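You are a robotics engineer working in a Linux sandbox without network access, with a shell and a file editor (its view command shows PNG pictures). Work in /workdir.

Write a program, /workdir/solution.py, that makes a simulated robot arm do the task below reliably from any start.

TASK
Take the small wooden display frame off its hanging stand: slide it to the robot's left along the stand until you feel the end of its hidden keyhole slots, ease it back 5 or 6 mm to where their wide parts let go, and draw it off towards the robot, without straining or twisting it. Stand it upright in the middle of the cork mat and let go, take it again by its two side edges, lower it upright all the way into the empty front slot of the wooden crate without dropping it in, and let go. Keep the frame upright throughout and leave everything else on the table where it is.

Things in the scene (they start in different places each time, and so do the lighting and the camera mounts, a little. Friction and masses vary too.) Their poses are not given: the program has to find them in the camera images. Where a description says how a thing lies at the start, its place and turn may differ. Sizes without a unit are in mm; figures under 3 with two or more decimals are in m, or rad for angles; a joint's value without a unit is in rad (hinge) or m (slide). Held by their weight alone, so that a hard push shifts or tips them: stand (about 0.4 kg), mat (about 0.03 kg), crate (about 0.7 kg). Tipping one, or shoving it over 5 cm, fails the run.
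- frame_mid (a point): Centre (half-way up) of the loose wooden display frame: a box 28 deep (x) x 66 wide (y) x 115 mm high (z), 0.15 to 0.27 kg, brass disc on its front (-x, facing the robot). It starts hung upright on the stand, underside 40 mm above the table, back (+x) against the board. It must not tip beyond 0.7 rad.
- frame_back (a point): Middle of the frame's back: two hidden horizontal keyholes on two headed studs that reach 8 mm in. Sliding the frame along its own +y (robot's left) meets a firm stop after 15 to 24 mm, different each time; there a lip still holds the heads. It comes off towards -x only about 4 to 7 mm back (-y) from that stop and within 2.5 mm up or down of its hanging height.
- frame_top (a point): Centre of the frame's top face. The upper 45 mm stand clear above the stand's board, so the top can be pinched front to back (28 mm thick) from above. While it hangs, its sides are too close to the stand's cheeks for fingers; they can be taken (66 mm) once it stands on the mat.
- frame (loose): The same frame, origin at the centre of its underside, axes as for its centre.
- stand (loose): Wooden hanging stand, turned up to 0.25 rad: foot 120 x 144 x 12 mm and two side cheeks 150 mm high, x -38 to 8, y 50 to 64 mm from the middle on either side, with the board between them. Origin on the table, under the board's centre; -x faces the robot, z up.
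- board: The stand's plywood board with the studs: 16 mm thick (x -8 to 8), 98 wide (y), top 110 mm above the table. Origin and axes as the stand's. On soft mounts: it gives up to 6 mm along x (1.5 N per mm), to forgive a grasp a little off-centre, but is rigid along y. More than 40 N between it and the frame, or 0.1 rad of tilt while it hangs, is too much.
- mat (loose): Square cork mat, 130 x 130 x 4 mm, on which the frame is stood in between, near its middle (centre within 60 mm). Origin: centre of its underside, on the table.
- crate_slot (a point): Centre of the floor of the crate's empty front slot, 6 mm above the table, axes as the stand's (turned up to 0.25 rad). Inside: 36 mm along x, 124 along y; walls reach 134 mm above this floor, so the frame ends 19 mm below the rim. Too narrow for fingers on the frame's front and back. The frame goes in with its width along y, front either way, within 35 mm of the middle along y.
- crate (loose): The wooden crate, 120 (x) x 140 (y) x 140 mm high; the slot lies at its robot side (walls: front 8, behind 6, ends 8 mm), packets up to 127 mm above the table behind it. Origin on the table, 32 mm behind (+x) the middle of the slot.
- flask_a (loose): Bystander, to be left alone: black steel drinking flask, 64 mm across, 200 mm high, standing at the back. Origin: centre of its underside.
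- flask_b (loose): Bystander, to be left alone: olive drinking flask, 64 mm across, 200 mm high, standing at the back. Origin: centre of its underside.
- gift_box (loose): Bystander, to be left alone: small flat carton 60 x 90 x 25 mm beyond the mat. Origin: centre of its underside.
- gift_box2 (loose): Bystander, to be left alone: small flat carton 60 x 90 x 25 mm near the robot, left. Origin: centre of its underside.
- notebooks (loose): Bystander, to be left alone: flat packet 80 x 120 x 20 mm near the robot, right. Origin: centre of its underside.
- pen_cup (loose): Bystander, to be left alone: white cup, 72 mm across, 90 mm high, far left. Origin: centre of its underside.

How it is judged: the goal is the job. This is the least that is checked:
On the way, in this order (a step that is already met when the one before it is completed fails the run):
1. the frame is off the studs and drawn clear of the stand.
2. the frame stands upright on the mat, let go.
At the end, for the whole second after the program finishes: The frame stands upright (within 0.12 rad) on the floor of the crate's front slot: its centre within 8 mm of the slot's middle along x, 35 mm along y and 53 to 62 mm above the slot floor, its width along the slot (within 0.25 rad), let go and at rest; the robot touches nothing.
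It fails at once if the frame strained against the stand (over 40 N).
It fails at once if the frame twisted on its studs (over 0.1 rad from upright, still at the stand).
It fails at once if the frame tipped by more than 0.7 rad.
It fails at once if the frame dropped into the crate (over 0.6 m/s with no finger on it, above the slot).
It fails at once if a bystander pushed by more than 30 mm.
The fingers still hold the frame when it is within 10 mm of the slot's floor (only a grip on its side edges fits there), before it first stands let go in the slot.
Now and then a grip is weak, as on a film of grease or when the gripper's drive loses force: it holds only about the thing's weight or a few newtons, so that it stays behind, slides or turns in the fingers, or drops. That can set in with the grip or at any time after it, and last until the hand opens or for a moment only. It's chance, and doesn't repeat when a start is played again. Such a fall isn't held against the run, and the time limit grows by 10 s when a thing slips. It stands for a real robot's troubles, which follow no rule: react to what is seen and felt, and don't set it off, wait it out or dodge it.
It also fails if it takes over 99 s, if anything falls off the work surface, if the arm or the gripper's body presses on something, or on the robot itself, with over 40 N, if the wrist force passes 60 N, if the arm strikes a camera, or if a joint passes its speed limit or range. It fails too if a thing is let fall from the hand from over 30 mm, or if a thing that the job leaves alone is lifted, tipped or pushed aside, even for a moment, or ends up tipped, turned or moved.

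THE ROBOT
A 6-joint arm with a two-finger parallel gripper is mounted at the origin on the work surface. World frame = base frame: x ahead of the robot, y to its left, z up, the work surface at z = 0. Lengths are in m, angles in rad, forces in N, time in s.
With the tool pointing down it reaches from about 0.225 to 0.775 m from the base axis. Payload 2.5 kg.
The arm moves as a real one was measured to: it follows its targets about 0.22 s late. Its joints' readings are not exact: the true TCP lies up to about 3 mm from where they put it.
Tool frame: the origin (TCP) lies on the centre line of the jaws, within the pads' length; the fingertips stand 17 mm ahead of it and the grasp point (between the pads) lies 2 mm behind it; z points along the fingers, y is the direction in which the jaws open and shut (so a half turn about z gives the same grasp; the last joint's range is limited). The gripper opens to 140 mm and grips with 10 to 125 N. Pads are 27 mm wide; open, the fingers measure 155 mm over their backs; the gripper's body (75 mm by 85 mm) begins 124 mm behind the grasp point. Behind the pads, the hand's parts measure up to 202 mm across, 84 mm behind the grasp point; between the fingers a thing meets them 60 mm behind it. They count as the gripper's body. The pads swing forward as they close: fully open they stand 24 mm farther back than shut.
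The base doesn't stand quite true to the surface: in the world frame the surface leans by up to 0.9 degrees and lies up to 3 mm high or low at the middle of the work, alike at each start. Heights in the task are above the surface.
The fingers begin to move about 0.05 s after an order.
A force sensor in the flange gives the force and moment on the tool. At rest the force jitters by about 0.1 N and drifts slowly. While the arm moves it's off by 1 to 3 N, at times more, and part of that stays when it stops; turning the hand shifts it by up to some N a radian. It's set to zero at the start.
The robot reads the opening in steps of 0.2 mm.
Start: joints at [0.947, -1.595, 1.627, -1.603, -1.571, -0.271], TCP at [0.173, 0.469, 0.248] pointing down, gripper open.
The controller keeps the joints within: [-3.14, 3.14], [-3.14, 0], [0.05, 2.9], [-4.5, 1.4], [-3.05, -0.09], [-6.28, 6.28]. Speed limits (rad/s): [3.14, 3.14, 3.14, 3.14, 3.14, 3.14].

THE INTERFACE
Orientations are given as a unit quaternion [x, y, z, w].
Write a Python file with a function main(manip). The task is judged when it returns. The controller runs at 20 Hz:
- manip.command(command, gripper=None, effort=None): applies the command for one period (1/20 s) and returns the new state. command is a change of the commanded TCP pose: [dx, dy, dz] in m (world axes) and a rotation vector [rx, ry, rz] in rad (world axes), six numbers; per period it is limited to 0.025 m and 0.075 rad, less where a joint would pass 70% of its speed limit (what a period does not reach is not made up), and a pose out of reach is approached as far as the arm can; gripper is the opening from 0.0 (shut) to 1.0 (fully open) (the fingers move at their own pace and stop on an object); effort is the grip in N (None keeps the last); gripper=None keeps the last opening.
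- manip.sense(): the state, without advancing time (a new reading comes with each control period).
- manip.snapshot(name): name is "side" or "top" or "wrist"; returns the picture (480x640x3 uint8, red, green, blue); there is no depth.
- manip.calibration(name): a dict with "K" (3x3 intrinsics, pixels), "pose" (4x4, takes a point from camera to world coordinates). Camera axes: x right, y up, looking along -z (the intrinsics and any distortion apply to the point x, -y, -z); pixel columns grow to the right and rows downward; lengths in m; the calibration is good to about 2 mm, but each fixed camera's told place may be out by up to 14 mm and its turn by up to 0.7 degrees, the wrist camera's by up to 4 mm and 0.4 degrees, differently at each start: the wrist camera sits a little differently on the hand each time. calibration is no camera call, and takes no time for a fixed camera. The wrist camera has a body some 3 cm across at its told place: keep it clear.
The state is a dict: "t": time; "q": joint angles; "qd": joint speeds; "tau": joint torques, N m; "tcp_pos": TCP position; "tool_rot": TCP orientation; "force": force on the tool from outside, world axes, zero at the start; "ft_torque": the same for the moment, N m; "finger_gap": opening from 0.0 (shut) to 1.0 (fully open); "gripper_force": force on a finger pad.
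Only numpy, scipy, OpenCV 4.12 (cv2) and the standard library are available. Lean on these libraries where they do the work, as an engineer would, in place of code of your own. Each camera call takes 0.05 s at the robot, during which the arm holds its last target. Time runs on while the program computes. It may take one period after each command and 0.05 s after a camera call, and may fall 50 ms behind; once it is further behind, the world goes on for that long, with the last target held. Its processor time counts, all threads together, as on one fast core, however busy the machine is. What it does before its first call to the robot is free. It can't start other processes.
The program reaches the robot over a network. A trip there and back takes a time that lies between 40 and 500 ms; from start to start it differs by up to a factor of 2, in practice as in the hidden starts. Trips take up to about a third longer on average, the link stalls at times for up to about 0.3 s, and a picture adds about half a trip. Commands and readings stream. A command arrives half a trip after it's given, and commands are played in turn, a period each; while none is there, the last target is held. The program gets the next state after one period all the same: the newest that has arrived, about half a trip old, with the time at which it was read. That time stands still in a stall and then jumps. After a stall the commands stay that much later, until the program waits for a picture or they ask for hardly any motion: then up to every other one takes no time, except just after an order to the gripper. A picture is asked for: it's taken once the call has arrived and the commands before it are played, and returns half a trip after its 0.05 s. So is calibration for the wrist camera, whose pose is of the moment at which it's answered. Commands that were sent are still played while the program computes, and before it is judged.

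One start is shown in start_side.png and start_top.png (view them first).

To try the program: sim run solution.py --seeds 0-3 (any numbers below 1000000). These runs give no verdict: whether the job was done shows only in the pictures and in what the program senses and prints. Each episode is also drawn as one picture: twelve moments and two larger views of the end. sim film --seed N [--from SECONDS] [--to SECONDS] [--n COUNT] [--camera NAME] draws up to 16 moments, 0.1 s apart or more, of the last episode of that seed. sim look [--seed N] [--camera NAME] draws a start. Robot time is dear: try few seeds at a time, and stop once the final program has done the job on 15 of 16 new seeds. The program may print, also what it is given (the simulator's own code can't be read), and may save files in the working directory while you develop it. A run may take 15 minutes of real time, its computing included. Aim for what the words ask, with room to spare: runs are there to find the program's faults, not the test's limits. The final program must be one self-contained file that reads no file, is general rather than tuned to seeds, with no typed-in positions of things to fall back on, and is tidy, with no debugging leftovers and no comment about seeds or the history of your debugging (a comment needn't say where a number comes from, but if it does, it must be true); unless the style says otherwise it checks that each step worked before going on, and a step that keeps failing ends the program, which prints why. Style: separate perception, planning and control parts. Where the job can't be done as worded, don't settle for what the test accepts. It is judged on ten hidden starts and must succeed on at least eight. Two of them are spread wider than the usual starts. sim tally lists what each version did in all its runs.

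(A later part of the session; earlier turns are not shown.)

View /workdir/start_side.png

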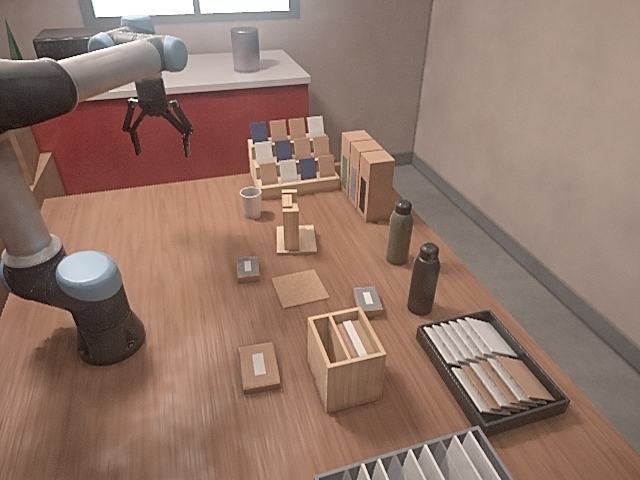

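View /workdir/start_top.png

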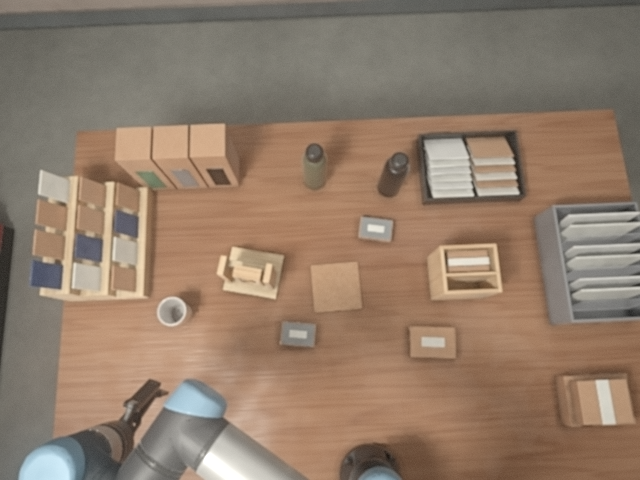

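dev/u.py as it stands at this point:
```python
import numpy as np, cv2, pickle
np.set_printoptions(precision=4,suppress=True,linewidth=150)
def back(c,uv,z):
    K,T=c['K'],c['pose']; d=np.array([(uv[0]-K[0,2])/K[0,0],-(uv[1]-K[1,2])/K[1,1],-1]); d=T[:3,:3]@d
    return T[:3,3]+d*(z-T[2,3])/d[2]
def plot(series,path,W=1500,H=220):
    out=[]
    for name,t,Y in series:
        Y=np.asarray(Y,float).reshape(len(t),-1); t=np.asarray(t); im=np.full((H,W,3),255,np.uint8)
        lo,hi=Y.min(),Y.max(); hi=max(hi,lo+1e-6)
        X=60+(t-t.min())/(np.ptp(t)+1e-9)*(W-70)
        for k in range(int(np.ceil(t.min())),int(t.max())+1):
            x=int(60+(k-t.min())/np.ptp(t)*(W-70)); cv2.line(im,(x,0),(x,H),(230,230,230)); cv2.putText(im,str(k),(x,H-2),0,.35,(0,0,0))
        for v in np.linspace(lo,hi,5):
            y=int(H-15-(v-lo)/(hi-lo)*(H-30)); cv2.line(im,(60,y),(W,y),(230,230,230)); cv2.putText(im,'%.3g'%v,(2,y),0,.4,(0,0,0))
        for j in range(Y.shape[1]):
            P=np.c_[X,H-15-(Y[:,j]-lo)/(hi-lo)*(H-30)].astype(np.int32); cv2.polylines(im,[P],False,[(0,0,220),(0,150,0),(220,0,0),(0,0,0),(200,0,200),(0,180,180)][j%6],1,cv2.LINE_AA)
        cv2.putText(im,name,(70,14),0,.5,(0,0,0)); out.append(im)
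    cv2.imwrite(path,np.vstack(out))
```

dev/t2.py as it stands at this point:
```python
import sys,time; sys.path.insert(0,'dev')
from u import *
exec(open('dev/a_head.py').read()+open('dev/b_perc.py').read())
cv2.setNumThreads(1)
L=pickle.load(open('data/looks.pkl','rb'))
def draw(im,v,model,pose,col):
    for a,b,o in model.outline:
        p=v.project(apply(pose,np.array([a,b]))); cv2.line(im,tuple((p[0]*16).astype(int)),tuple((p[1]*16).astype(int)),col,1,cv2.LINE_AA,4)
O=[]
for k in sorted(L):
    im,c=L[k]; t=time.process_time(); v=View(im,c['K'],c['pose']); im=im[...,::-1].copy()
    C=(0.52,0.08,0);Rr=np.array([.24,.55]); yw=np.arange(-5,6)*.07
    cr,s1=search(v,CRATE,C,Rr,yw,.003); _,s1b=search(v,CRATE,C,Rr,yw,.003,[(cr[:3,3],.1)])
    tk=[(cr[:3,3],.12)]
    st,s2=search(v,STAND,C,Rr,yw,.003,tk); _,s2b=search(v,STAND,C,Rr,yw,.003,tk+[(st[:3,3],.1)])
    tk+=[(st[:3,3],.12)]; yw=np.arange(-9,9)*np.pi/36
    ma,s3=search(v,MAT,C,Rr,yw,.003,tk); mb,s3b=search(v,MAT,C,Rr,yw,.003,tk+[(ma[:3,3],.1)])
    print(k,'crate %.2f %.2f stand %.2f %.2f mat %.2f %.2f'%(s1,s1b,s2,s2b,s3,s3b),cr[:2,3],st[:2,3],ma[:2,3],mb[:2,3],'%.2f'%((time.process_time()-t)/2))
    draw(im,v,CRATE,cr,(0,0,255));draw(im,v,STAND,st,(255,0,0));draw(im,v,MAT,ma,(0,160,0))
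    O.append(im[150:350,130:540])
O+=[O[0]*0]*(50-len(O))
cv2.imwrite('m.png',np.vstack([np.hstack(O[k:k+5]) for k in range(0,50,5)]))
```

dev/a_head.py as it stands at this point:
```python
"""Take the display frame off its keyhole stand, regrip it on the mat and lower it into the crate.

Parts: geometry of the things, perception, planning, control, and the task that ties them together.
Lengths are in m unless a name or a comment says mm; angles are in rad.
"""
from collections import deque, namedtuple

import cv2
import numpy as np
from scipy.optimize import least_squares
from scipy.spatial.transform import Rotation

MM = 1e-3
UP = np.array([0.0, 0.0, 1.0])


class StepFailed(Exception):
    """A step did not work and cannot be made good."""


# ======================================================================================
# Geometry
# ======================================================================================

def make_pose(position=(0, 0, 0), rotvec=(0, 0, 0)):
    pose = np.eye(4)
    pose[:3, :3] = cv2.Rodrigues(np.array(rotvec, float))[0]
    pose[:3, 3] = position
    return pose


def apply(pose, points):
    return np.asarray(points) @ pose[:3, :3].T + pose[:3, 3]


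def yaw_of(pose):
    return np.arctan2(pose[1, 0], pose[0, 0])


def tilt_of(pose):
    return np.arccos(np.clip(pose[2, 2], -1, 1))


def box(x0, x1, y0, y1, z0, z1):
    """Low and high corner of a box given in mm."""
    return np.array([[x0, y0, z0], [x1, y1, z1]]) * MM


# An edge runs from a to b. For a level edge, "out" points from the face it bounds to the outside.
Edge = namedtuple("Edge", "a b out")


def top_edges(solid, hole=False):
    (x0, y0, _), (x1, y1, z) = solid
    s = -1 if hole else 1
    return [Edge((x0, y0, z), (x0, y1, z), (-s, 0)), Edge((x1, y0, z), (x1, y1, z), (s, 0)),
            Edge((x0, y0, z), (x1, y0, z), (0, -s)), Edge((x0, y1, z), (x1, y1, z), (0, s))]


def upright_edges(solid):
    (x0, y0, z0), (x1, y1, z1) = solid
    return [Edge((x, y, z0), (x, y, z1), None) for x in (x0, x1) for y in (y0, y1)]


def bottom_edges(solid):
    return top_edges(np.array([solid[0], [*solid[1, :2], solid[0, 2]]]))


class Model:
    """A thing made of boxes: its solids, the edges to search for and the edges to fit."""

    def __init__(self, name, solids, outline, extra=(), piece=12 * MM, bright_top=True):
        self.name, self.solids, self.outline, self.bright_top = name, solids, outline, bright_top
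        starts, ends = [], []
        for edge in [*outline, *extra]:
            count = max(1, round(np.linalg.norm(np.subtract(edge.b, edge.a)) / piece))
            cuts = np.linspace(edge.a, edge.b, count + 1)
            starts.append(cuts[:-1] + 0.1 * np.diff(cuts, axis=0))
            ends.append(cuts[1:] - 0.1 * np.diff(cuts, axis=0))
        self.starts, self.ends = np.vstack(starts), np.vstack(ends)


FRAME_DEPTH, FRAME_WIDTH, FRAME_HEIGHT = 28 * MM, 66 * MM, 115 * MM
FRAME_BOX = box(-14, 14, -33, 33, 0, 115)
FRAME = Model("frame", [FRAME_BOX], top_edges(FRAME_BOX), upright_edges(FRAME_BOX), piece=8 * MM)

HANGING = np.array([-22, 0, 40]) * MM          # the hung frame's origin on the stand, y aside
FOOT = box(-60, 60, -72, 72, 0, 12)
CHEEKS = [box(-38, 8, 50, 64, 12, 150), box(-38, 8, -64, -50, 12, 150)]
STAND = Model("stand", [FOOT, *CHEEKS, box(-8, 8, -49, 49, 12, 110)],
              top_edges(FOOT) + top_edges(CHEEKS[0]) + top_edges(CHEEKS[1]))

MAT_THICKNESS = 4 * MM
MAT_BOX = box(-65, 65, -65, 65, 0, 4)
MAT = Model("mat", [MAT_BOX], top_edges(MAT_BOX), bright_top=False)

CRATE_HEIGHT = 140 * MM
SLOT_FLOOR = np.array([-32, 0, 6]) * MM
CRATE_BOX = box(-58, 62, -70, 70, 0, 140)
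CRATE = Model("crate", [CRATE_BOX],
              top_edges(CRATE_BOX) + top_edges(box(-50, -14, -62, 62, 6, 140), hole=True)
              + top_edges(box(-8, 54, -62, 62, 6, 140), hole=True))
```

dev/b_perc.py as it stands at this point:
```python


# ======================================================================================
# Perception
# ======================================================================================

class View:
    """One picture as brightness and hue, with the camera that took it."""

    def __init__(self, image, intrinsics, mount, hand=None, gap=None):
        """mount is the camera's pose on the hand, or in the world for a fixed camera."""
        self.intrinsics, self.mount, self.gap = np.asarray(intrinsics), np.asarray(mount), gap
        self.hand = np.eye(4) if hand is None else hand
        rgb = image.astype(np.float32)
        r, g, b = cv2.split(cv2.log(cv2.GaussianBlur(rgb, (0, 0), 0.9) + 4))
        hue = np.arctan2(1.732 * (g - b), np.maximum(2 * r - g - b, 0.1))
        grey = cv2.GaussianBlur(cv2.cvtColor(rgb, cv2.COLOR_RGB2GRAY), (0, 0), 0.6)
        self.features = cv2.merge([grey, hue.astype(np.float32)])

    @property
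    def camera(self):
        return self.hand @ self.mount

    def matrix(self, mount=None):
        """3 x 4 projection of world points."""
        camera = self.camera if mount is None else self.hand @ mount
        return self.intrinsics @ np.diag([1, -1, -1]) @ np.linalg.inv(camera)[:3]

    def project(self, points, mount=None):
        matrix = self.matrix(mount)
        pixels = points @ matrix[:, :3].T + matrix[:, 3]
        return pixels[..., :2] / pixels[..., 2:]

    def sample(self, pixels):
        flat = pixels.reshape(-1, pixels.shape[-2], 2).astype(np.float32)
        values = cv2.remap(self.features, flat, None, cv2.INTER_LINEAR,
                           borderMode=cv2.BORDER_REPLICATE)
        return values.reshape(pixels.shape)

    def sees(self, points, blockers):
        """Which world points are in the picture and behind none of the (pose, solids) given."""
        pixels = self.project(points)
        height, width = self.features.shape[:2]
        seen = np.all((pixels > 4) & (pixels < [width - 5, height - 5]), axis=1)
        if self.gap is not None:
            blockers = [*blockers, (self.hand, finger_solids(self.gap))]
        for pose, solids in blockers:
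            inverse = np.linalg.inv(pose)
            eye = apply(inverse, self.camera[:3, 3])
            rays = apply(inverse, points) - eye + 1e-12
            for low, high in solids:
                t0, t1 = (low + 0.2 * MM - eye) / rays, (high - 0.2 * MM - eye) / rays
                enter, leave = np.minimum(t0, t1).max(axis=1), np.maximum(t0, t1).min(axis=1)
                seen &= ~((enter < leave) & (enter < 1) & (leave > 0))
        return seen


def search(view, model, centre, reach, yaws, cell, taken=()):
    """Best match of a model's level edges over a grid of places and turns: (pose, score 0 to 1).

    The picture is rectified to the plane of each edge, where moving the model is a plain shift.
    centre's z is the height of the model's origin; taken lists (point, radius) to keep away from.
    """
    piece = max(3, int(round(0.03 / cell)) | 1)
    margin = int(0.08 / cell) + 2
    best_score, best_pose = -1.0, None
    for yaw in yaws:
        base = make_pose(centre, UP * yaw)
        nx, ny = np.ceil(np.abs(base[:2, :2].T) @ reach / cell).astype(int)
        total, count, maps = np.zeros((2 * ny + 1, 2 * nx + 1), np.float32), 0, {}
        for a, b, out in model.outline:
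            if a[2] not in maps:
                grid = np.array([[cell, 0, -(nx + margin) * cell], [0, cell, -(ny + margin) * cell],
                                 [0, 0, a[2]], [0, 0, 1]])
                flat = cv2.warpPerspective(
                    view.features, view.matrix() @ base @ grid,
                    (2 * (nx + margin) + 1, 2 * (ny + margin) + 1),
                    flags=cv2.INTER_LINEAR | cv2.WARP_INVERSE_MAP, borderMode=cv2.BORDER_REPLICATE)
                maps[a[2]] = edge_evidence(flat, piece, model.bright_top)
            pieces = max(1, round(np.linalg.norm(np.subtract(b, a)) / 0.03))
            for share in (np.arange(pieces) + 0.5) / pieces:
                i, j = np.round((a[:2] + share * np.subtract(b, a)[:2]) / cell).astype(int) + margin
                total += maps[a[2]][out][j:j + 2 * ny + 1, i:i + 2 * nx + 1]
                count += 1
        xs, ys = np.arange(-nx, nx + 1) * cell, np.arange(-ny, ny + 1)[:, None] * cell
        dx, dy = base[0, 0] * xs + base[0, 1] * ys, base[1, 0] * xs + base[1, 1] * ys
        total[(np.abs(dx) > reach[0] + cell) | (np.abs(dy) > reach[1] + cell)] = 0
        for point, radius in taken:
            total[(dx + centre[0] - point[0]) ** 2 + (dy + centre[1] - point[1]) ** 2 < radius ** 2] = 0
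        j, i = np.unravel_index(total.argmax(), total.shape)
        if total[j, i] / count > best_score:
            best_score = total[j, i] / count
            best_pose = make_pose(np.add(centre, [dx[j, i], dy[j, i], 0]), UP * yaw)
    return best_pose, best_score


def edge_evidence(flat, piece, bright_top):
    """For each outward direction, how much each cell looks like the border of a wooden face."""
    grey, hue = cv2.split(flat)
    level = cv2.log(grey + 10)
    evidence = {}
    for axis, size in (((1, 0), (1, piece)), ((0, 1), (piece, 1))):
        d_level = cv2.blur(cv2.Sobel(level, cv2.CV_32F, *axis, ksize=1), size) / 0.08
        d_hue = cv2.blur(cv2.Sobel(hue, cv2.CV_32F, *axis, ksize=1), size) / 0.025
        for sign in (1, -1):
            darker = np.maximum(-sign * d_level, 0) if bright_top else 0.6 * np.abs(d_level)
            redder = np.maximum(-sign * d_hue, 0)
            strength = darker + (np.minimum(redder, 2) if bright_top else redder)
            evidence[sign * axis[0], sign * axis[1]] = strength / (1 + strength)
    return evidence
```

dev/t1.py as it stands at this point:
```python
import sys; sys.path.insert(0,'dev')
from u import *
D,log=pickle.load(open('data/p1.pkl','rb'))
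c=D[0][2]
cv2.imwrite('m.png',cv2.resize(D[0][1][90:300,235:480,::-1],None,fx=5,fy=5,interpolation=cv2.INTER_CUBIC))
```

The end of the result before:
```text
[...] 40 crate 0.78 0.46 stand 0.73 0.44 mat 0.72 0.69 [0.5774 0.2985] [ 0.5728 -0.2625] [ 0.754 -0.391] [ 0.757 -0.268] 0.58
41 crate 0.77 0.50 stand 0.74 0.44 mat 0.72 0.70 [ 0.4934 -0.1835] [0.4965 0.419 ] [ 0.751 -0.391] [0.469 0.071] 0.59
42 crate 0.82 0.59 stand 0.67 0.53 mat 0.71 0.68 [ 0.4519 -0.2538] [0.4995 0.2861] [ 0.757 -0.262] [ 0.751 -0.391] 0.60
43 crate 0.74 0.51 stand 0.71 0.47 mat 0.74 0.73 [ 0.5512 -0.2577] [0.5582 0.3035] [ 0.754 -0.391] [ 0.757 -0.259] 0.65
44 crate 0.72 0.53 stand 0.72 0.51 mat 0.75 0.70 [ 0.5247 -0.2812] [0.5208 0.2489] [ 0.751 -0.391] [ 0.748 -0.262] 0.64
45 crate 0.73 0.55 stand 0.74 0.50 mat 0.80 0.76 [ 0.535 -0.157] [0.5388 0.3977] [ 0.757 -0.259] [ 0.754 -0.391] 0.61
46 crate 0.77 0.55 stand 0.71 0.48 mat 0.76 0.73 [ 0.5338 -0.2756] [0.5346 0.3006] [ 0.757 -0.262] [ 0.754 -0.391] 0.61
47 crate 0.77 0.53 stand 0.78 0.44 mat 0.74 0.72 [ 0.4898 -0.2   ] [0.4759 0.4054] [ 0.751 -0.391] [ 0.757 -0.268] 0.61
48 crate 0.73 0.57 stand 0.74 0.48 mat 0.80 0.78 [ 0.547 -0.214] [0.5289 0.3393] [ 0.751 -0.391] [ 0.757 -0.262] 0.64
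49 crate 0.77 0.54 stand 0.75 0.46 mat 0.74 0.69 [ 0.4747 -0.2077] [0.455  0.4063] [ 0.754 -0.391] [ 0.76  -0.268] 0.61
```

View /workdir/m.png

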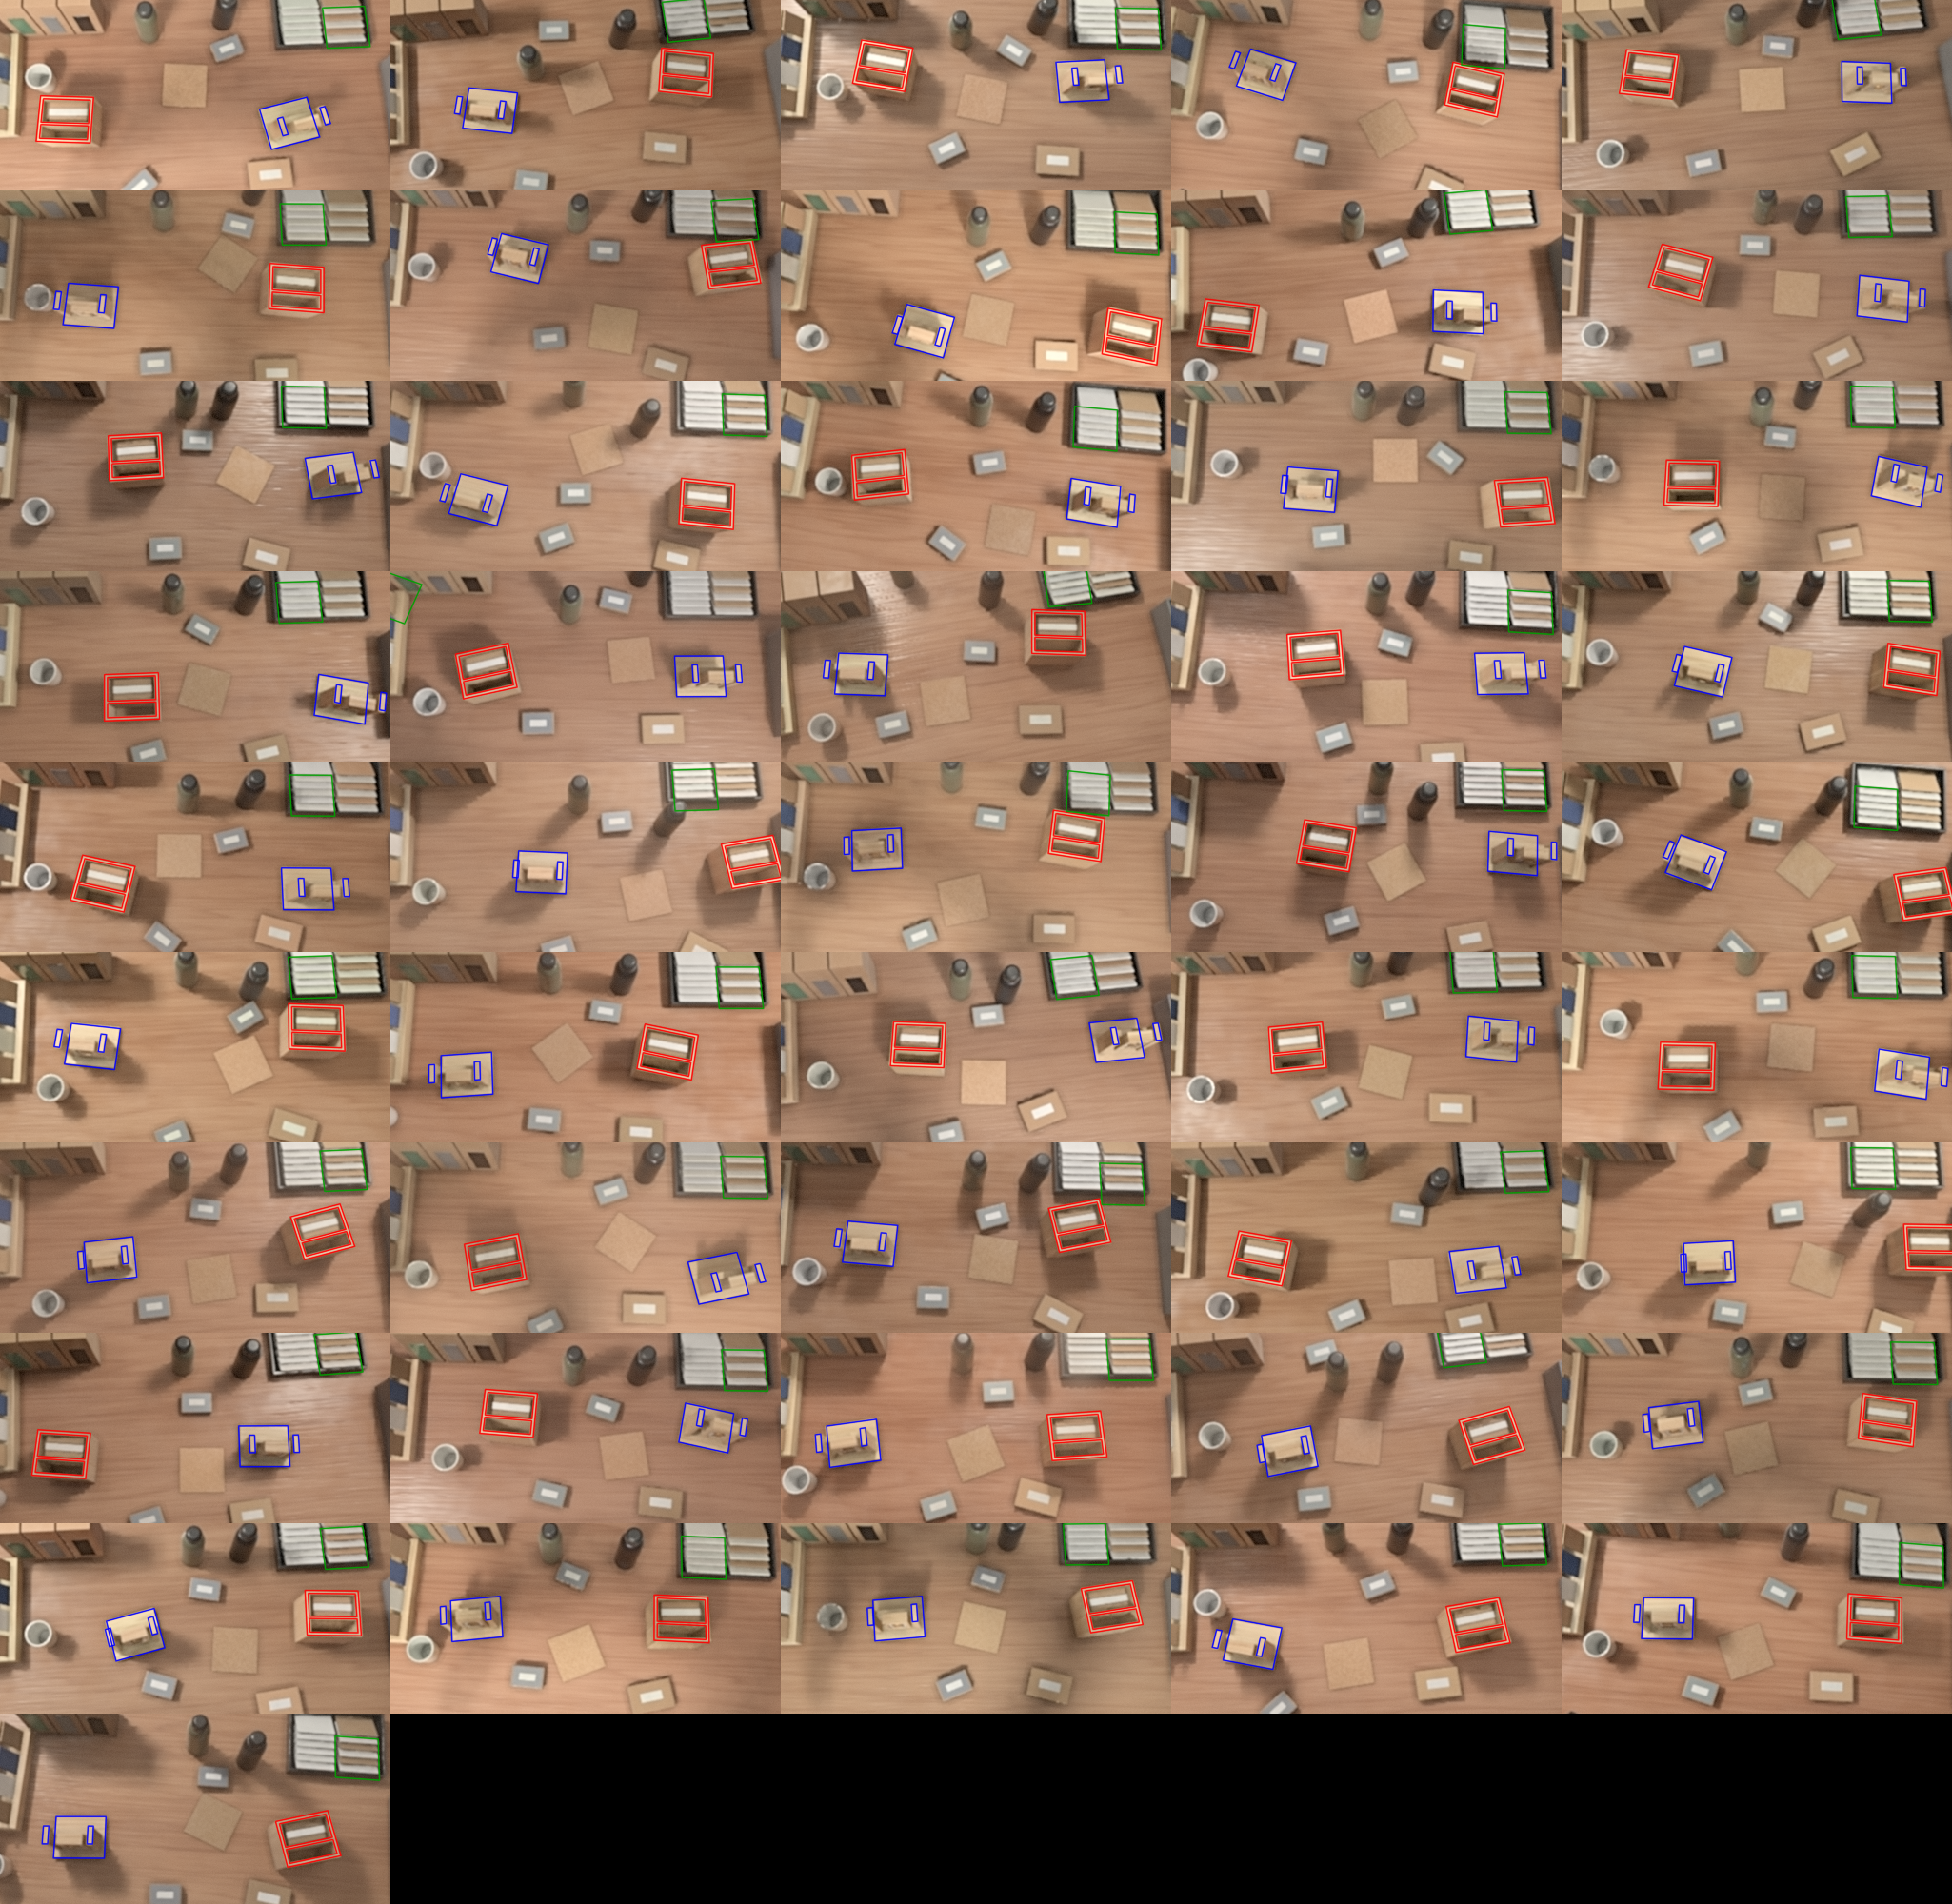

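```bash
cd /workdir; python3 - <<'E'
s=open('dev/a_head.py').read()
s=s.replace("bright_top=True):","plain=False):").replace("self.bright_top = name, solids, outline, bright_top","self.plain = name, solids, outline, plain").replace("bright_top=False","plain=True")
s+='''
# The hand, in the tool frame.
FULL_GAP = 140 * MM
PAD_WIDTH, PAD_THICKNESS, PAD_LENGTH = 27 * MM, 7.5 * MM, 65 * MM


def fingertip_reach(gap):
    """How far the fingertips stand ahead of the TCP: the pads swing back on an arc as they open."""
    def swing(opening):
        return 0.1 - np.sqrt(0.1 ** 2 - (opening / 2) ** 2)
    return 17 * MM - 24 * MM * swing(gap) / swing(FULL_GAP)


def finger_solids(gap):
    """The two pads, and a block that covers the linkage behind them."""
    tip, x = fingertip_reach(gap), PAD_WIDTH / 2
    inner, outer = gap / 2, gap / 2 + PAD_THICKNESS
    return [np.array([[-x, inner, tip - PAD_LENGTH], [x, outer, tip]]),
            np.array([[-x, -outer, tip - PAD_LENGTH], [x, -inner, tip]]),
            np.array([[-0.02, -0.1, -0.15], [0.02, 0.1, tip - 0.055]])]


def pad_model(gap):
    """The pads' outline as the wrist camera, on the hand's +x side, sees it against the table."""
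    tip, x = fingertip_reach(gap), PAD_WIDTH / 2
    edges = []
    for side in (1, -1):
        inner, outer = side * gap / 2, side * (gap / 2 + PAD_THICKNESS)
        edges += [Edge((-x, inner, tip), (x, inner, tip), None),
                  Edge((x, inner, tip), (x, outer, tip), None),
                  Edge((-x, inner, tip), (-x, inner, tip - 0.025), None)]
    return Model("pads", [], edges, piece=6 * MM)
'''
open('dev/a_head.py','w').write(s)
s=open('dev/b_perc.py').read()
s=s.replace("edge_evidence(flat, piece, model.bright_top)","edge_evidence(flat, piece, model.plain)")
s=s.replace("""        xs, ys = np.arange""","""        if model.plain:
            total /= 1 + clutter(flat, int(0.1 / cell))[margin:-margin, margin:-margin] ** 2
        xs, ys = np.arange""")
s=s[:s.index("def edge_evidence")]+'''def edge_evidence(flat, piece, plain):
    """For each outward direction, how much each cell looks like the border of a top face.

    The things are all yellower than the table. Wooden tops are also brighter than what lies
    beside them; the plain mat may be either brighter or darker.
    """
    grey, hue = cv2.split(flat)
    level = cv2.log(grey + 10)
    evidence = {}
    for axis, size in (((1, 0), (1, piece)), ((0, 1), (piece, 1))):
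        d_level = cv2.blur(cv2.Sobel(level, cv2.CV_32F, *axis, ksize=1), size) / 0.08
        d_hue = cv2.blur(cv2.Sobel(hue, cv2.CV_32F, *axis, ksize=1), size) / 0.025
        for sign in (1, -1):
            redder = np.maximum(-sign * d_hue, 0)
            if plain:
                strength = redder + 0.6 * np.abs(d_level)
            else:
                strength = np.minimum(redder, 2) + np.maximum(-sign * d_level, 0)
            evidence[sign * axis[0], sign * axis[1]] = strength / (1 + strength)
    return evidence


def clutter(flat, size):
    """Unevenness of hue and brightness in the square around each cell; about 1 is no longer plain."""
    smooth = cv2.blur(flat, (3, 3))
    mean = cv2.blur(smooth, (size, size))
    spread = np.sqrt(np.maximum(cv2.blur(smooth * smooth, (size, size)) - mean * mean, 0))
    return spread[..., 0] / (0.3 * mean[..., 0] + 1) + spread[..., 1] / 0.08


# Edge pieces of a model (their middles, in its own frame) matched to places in a view.
Matches = namedtuple("Matches", "view points pixels normals weights")


def match_edges(view, model, pose, span, blockers=(), dark=False):
    """Look for each visible piece of a model's edges within span pixels of where it should be."""
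    starts, ends = apply(pose, model.starts), apply(pose, model.ends)
    if dark:
        seen = np.ones(len(starts), bool)
    else:
        blockers = [(pose, model.solids), *blockers]
        seen = view.sees(starts, blockers) & view.sees(ends, blockers)
    a, b = view.project(starts), view.project(ends)
    length = np.linalg.norm(b - a, axis=1)
    seen &= length > 2.5
    a, b, points = a[seen], b[seen], ((model.starts + model.ends) / 2)[seen]
    if not len(a):
        return Matches(view, points, a, a, length[seen])
    normals = (b - a)[:, ::-1] * [1, -1] / length[seen, None]
    offsets = np.arange(-span - 1, span + 1.1, 0.5)
    along = a[:, None] + np.linspace(0, 1, 7)[:, None] * (b - a)[:, None]
    profile = view.sample(along[:, :, None] + offsets[:, None] * normals[:, None, None]).mean(axis=1)
    slope = profile[:, 2:] - profile[:, :-2]
    strength = np.abs(slope[..., 0]) / (0.04 * profile[..., 0].mean(axis=1, keepdims=True) + 1)
    if not dark:
        strength = np.hypot(strength, np.minimum(np.abs(slope[..., 1]) / 0.015, 3))
    middle = strength[:, 1:-1]
    peaks = (middle >= strength[:, :-2]) & (middle > strength[:, 2:])
    rank = middle * peaks * np.exp(-0.5 * (offsets[2:-2] / span) ** 2)
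    rows, k = np.arange(len(a)), rank.argmax(axis=1)
    before, peak, after = (strength[rows, k + n] for n in range(3))
    shift = offsets[k + 2] + 0.25 * np.clip((after - before) / (2 * peak - before - after + 1e-9), -1, 1)
    weights = np.clip(peak / 3, 0, 1) * (peaks[rows, k] & (peak > 0.6))
    pixels = view.project(apply(pose, points)) + shift[:, None] * normals
    return Matches(view, points, pixels, normals, weights)


def edge_errors(matches, pose, mount=None):
    """Distances in pixels between a posed model's edges and those found."""
    shown = matches.view.project(apply(pose, matches.points), mount)
    return np.sum((shown - matches.pixels) * matches.normals, axis=1)


def nudge(step):
    """The small motion that a translation and rotation vector, six numbers, stand for."""
    return make_pose(step[:3], step[3:])


def robust_solve(errors, weights, leeway, step, scale):
    """The step that best explains the edge errors, given how large each part of it may be."""
    for _ in range(2):
        gain = np.sqrt(weights / (1 + (errors(step) / scale) ** 2) ** 2) / 0.6
        step = leeway * least_squares(lambda u: np.r_[gain * errors(u * leeway), u], step / leeway,
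                                      method="lm", xtol=1e-3, ftol=1e-3).x
    return step


def fit(views, model, guess, leeway, blockers=(), spans=(5, 3, 2, 2)):
    """Refine a pose on the edges in the views: (pose, share of the visible edges that agree)."""
    leeway, step = np.array(leeway, float), np.zeros(6)
    for span in spans:
        found = [match_edges(view, model, guess @ nudge(step), span, blockers) for view in views]
        weights = np.concatenate([m.weights for m in found])
        if len(weights) < 6:
            return guess, 0.0

        def errors(trial):
            pose = guess @ nudge(trial)
            return np.concatenate([edge_errors(m, pose) for m in found])
        step = robust_solve(errors, weights, leeway, step, 0.5 * span)
    return guess @ nudge(step), np.mean((np.abs(errors(step)) < 1) & (weights > 0))


MOUNT_LEEWAY = np.array([2.5 * MM] * 3 + [0.004] * 3)


def fit_mount(views, told):
    """Correct the wrist camera's told pose so that it sees the open pads where they are."""
    step = np.zeros(6)
    for span in (14, 6, 3, 2):
        for view in views:
            view.mount = told @ nudge(step)
        found = [match_edges(view, pad_model(view.gap), view.hand, span, dark=True) for view in views]

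        def errors(trial):
            mount = told @ nudge(trial)
            return np.concatenate([edge_errors(m, m.view.hand, mount) for m in found])
        weights = np.concatenate([m.weights for m in found])
        step = robust_solve(errors, weights, MOUNT_LEEWAY, step, 0.5 * span)
    return told @ nudge(step), np.mean((np.abs(errors(step)) < 1) & (weights > 0))
'''
open('dev/b_perc.py','w').write(s)
E
python3 dev/t2.py | cut -d' ' -f1,8-10,11- | awk '{print}' | sed 's/\[[^]]*\] \[[^]]*\] //' 
cat >> dev/u.py <<'E'
def overlay(im,v,items,S=3,roi=None,matches=()):
    im=cv2.resize(im[...,::-1],None,fx=S,fy=S,interpolation=cv2.INTER_CUBIC)
    for model,pose in items:
        A=v.project(model.starts@pose[:3,:3].T+pose[:3,3]);B=v.project(model.ends@pose[:3,:3].T+pose[:3,3])
        for a,b in zip(A,B):
            a,b=a+.25*(b-a),a+.75*(b-a)
            cv2.line(im,tuple((((a+.5)*S-.5)*16).astype(int).tolist()),tuple((((b+.5)*S-.5)*16).astype(int).tolist()),(255,0,0),1,cv2.LINE_AA,4)
    if roi: im=im[roi[1]*S:roi[3]*S,roi[0]*S:roi[2]*S]
    return im
E
cat > dev/t3.py <<'E'
import sys,time; sys.path.insert(0,'dev')
from u import *
exec(open('dev/a_head.py').read()+open('dev/b_perc.py').read())
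D,log=pickle.load(open('data/p1.pkl','rb'))
V=[]
for tag,im,c,s in D:
    T=make_pose(s['tcp_pos'],Rotation.from_quat(s['tool_rot']).as_rotvec()); told=np.linalg.inv(T)@c['pose']
    V.append(View(im,c['K'],told,T,s['finger_gap']*.14))
for vs in ([V[0]],[V[1]],[V[2]],V[:3]):
    t=time.process_time();M,q=fit_mount(vs,told); d=np.linalg.inv(told)@M; print(d[:3,3]*1e3,cv2.Rodrigues(d[:3,:3])[0].ravel(),q,time.process_time()-t)
for v in V:v.mount=M
m=match_edges(V[1],pad_model(.14),V[1].hand,2,dark=True);print(edge_errors(m,V[1].hand).round(1))
LW=[.005,.005,.005,.01,.01,.03]
def rep(n,p,q): print(n,p[:3,3]*1e3,Rotation.from_matrix(p[:3,:3]).as_rotvec(),q)
O=[]
for i,model,c0,yaw in ((0,CRATE,(.48,.4166,0),0),(1,MAT,(.59,.098,0),0),(2,STAND,(.4658,-.198,0),.21),(3,STAND,(.4658,-.198,0),.21),(4,STAND,(.4658,-.198,0),.21)):
    t=time.process_time()
    p,s=search(V[i],model,c0,np.array([.035,.035]),yaw+np.arange(-4,5)*.025,.0015); rep('search',p,s)
    p,q=fit([V[i]],model,p,LW); rep(model.name,p,q); print(time.process_time()-t)
    m=match_edges(V[i],model,p,3); print(edge_errors(m,p).round(1))
    items=[(model,p),(pad_model(V[i].gap),V[i].hand)]
    if model is STAND:
        g=p@make_pose(HANGING); f,s=search(V[i],FRAME,g[:3,3],np.array([.006,.018]),[yaw_of(g)],.001)
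        y=apply(np.linalg.inv(g),f[:3,3])[1]; f,q=fit([V[i]],FRAME,g@make_pose((0,y,0)),[.001,.003,.001,.005,.005,.005],[(p,STAND.solids)],(3,2,2)); rep('frame',np.linalg.inv(p)@f,(s,q)); rep('frame',f,q); items.append((FRAME,f))
    O.append(overlay(D[i][1],V[i],items,3,(190,90,510,390)))
cv2.imwrite('m2.png',np.vstack([np.hstack([O[0],O[2]]),np.hstack(O[3:5])]))
E
python3 dev/t3.py
```

View /workdir/m2.png

```text
1 mat 0.69 0.46 [0.5908 0.0979] [ 0.7629 -0.261 ] 0.62
2 mat 0.51 0.46 [ 0.757 -0.268] [0.5741 0.0634] 0.58
3 mat 0.44 0.41 [0.6463 0.5025] [0.5249 0.073 ] 0.56
4 mat 0.57 0.44 [0.4799 0.0117] [ 0.757 -0.259] 0.56
5 mat 0.66 0.56 [0.5627 0.0522] [ 0.757 -0.259] 0.65
6 mat 0.60 0.59 [ 0.757 -0.256] [ 0.6357 -0.0267] 0.64
10 mat 0.66 0.62 [ 0.4135 -0.0231] [ 0.761  -0.2633] 0.56
11 mat 0.65 0.56 [ 0.7611 -0.2663] [0.4679 0.0435] 0.56
12 mat 0.62 0.58 [ 0.751 -0.268] [0.463  0.0578] 0.57
13 mat 0.66 0.58 [ 0.5247 -0.0379] [ 0.757 -0.268] 0.57
14 mat 0.65 0.63 [ 0.5505 -0.0831] [ 0.757 -0.262] 0.58
15 mat 0.62 0.53 [ 0.76  -0.259] [0.6287 0.0621] 0.57
16 mat 0.59 0.57 [ 0.757 -0.259] [ 0.754 -0.391] 0.58
17 mat 0.63 0.58 [0.604 0.008] [ 0.76  -0.268] 0.55
18 mat 0.46 0.44 [0.4721 0.0149] [ 0.754 -0.4  ] 0.56
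19 mat 0.62 0.50 [0.496  0.0367] [ 0.757 -0.262] 0.57
20 mat 0.58 0.54 [ 0.567  -0.0785] [ 0.754 -0.271] 0.58
21 mat 0.56 0.54 [0.478 0.158] [ 0.761  -0.2633] 0.59
22 mat 0.71 0.55 [0.4582 0.0294] [ 0.757 -0.268] 0.59
23 mat 0.70 0.61 [ 0.5353 -0.0207] [ 0.757 -0.262] 0.59
24 mat 0.59 0.59 [ 0.754 -0.268] [0.565 0.14 ] 0.57
25 mat 0.49 0.43 [ 0.76  -0.388] [ 0.4141 -0.0971] 0.60
26 mat 0.49 0.44 [ 0.757 -0.268] [0.4215 0.1205] 0.58
27 mat 0.69 0.55 [ 0.4939 -0.0009] [ 0.757 -0.259] 0.58
28 mat 0.66 0.55 [ 0.5576 -0.0598] [ 0.757 -0.262] 0.54
29 mat 0.57 0.43 [ 0.5073 -0.0418] [ 0.625 -0.406] 0.58
30 mat 0.65 0.56 [ 0.757 -0.262] [0.5512 0.1348] 0.54
31 mat 0.66 0.62 [0.4598 0.0461] [ 0.754 -0.268] 0.55
32 mat 0.69 0.49 [0.4629 0.0176] [ 0.754 -0.391] 0.56
33 mat 0.54 0.45 [ 0.5448 -0.0155] [ 0.76  -0.259] 0.57
34 mat 0.59 0.54 [0.4365 0.0366] [ 0.757 -0.271] 0.57
35 mat 0.57 0.54 [ 0.757 -0.271] [ 0.5556 -0.0365] 0.56
36 mat 0.65 0.50 [ 0.4906 -0.0001] [ 0.76  -0.271] 0.59
37 mat 0.55 0.51 [ 0.751 -0.391] [ 0.757 -0.268] 0.59
38 mat 0.59 0.50 [ 0.4461 -0.0879] [ 0.76  -0.259] 0.58
39 mat 0.63 0.62 [ 0.76  -0.259] [0.4275 0.055 ] 0.60
40 mat 0.62 0.61 [ 0.4898 -0.022 ] [ 0.757 -0.268] 0.63
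41 mat 0.69 0.52 [0.469 0.071] [ 0.757 -0.391] 0.67
42 mat 0.46 0.41 [0.5026 0.0847] [ 0.76  -0.391] 0.63
43 mat 0.65 0.62 [ 0.761  -0.2633] [0.4937 0.0854] 0.60
44 mat 0.57 0.52 [ 0.4617 -0.0354] [ 0.751 -0.391] 0.62
45 mat 0.68 0.59 [0.4537 0.1087] [ 0.76  -0.259] 0.63
46 mat 0.68 0.67 [ 0.757 -0.262] [0.5066 0.0649] 0.62
47 mat 0.61 0.53 [0.41   0.1337] [ 0.757 -0.259] 0.71
48 mat 0.66 0.58 [ 0.757 -0.262] [0.4577 0.1072] 0.66
49 mat 0.60 0.48 [0.5328 0.0275] [ 0.76  -0.268] 0.75
[ 1.8478  1.3289 -1.8983] [ 0.0014 -0.0014 -0.0005] 0.8888888888888888 0.06886725700000018
[ 1.7885  1.2538 -2.5802] [ 0.0009 -0.0011 -0.0011] 0.8888888888888888 0.07319509699999993
[ 1.7623  1.2846 -2.6746] [ 0.001  -0.001  -0.0005] 0.8888888888888888 0.06260670700000004
[ 1.7889  1.2503 -2.5119] [ 0.0015 -0.0011 -0.0005] 0.8888888888888888 0.10182445300000009
[ 0.2 -0.1 -0.  -0.1  1.2 -0.5 -0.4 -0.1 -0.6  0.1  0.1  0.  -0.2 -2.1  0.1  0.  -0.  -0. ]
search [491.3103 402.5171   0.    ] [ 0.    0.   -0.05] 0.8343158
crate [490.2384 401.2375  -4.13  ] [-0.0037  0.0018 -0.0362] 0.95
0.09598781700000014
[-0.1 -0.  -0.3  0.  -0.3 -0.  -0.   0.   0.2  0.   0.2 -0.2  0.3  0.1  0.3  0.3  0.1  0.3  0.2  0.1  0.3  0.1 -0.2 -0.  -0.  -0.1 -0.   0.1 -0.
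 -0.1 -0.1  0.   0.1  0.2  0.3  0.2  0.   0.   0.1  0.3  0.3  0.2  0.2  0.3  0.1  0.1 -0.1 -0.  -0.2 -0.1 -0.  -0.1 -0.   0.1 -0.4 -0.3 -0.4 -0.4
 -0.2 -0.4 -0.3 -0.2 -0.4 -0.2 -0.1 -0.   0.  -0.  -0.  -0.3  0.2  0.3  0.4  0.3  0.4  0.5  0.5  0.5  0.7  0.5 -0.5 -2.4 -2.6 -2.2 -2.6 -3.  -0.5
 -0.3 -2.6 -0.7 -0.1 -0.1 -0.1 -0.1 -0.1  0.1 -0.1 -0.2 -0.2 -0.2]
search [603.7215  80.4224   0.    ] [ 0.     0.    -0.075] 0.7945689
mat [603.5841  80.1553  -5.3101] [-0.0007 -0.0013 -0.08  ] 1.0
0.10434830800000006
[-0.1  0.1 -0.2 -0.2  0.   0.   0.1 -0.1 -0.   0.1  0.2  0.1  0.   0.   0.3  0.1  0.1 -0.2 -0.1 -0.1 -0.  -0.3 -0.2 -0.  -0.1 -0.1 -0.1 -0.1  0.
  0.  -0.   0.2  0.   0.1  0.   0.1  0.  -0.  -0.1 -0.  -0.1 -0.   0.1  0.2]
search [ 477.5129 -216.9752    0.    ] [0.   0.   0.21] 0.738842
stand [ 477.874  -217.914     2.2071] [-0.0109  0.0005  0.2353] 0.94
0.08165143199999969
[-1.2 -1.3 -0.9 -0.9 -1.   0.8  0.4 -0.7 -0.3 -0.3  0.   0.1  0.   0.  -0.   0.   0.   0.   0.1  0.1  0.1  0.   0.1  0.1  0.1  0.2 -0.1 -0.1 -0.1
 -0.   0.  -0.1 -0.3 -0.6 -0.4 -0.2  0.4  0.5  0.5  0.5 -0.   0.1 -0.1 -0.1 -0.2 -0.4  0.2  0.   0.1  0.1]
frame [-23.3317  -6.9872  39.5845] [ 0.0003 -0.0049 -0.0003] (np.float32(0.8362141), np.float64(1.0))
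frame [ 456.7835 -229.7189   41.9055] [-0.0099 -0.0043  0.235 ] 1.0
search [ 478.3328 -218.1353    0.    ] [0.    0.    0.235] 0.709121
stand [ 478.9035 -218.3368    2.8778] [-0.0087  0.0025  0.2368] 0.8648648648648649
0.07359436499999994
[-0.1 -0.3 -0.3 -0.  -0.1 -0.1 -0.1 -0.   0.   0.1  0.   0.  -0.1 -0.   0.   0.1 -0.  -0.3  0.1  0.1  0.   0.  -0.1 -0.2  0.1  0.1  0.1  2.3  0.1
  0.   0.1 -0.1 -0.6  1.1  1.4  1.3  2. ]
frame [-23.4403  -6.7151  39.8207] [ 0.0003 -0.0045  0.0008] (np.float32(0.7347471), np.float64(1.0))
frame [ 457.7518 -230.0058   42.8361] [-0.0079 -0.0019  0.2376] 1.0
search [ 479.4423 -216.3272    0.    ] [0.    0.    0.235] 0.7258263
stand [ 478.7183 -216.9307    3.0553] [-0.01    0.0003  0.2349] 0.9565217391304348
0.07109770799999993
[-0.   0.  -0.1  0.  -0.1 -0.1  0.1 -0.1  0.1  0.   0.1  0.   0.1 -0.2 -0.   0.   0.1 -0.3  0.   0.   0.1  0.2 -0.1  0.   0.2 -0.  -0.1  0.1  0.
  0.   0.2  0.1  0.1  0.  -0.1 -0.3  0.6 -0.4 -1.5  0.4 -1.3 -1.5 -0.  -0.1 -0.  -0.1]
frame [-23.3957  -6.6208  39.1982] [ 0.0003 -0.004  -0.    ] (np.float32(0.56966335), np.float64(1.0))
frame [ 457.4718 -228.425    42.3511] [-0.0092 -0.0037  0.2349] 1.0
```

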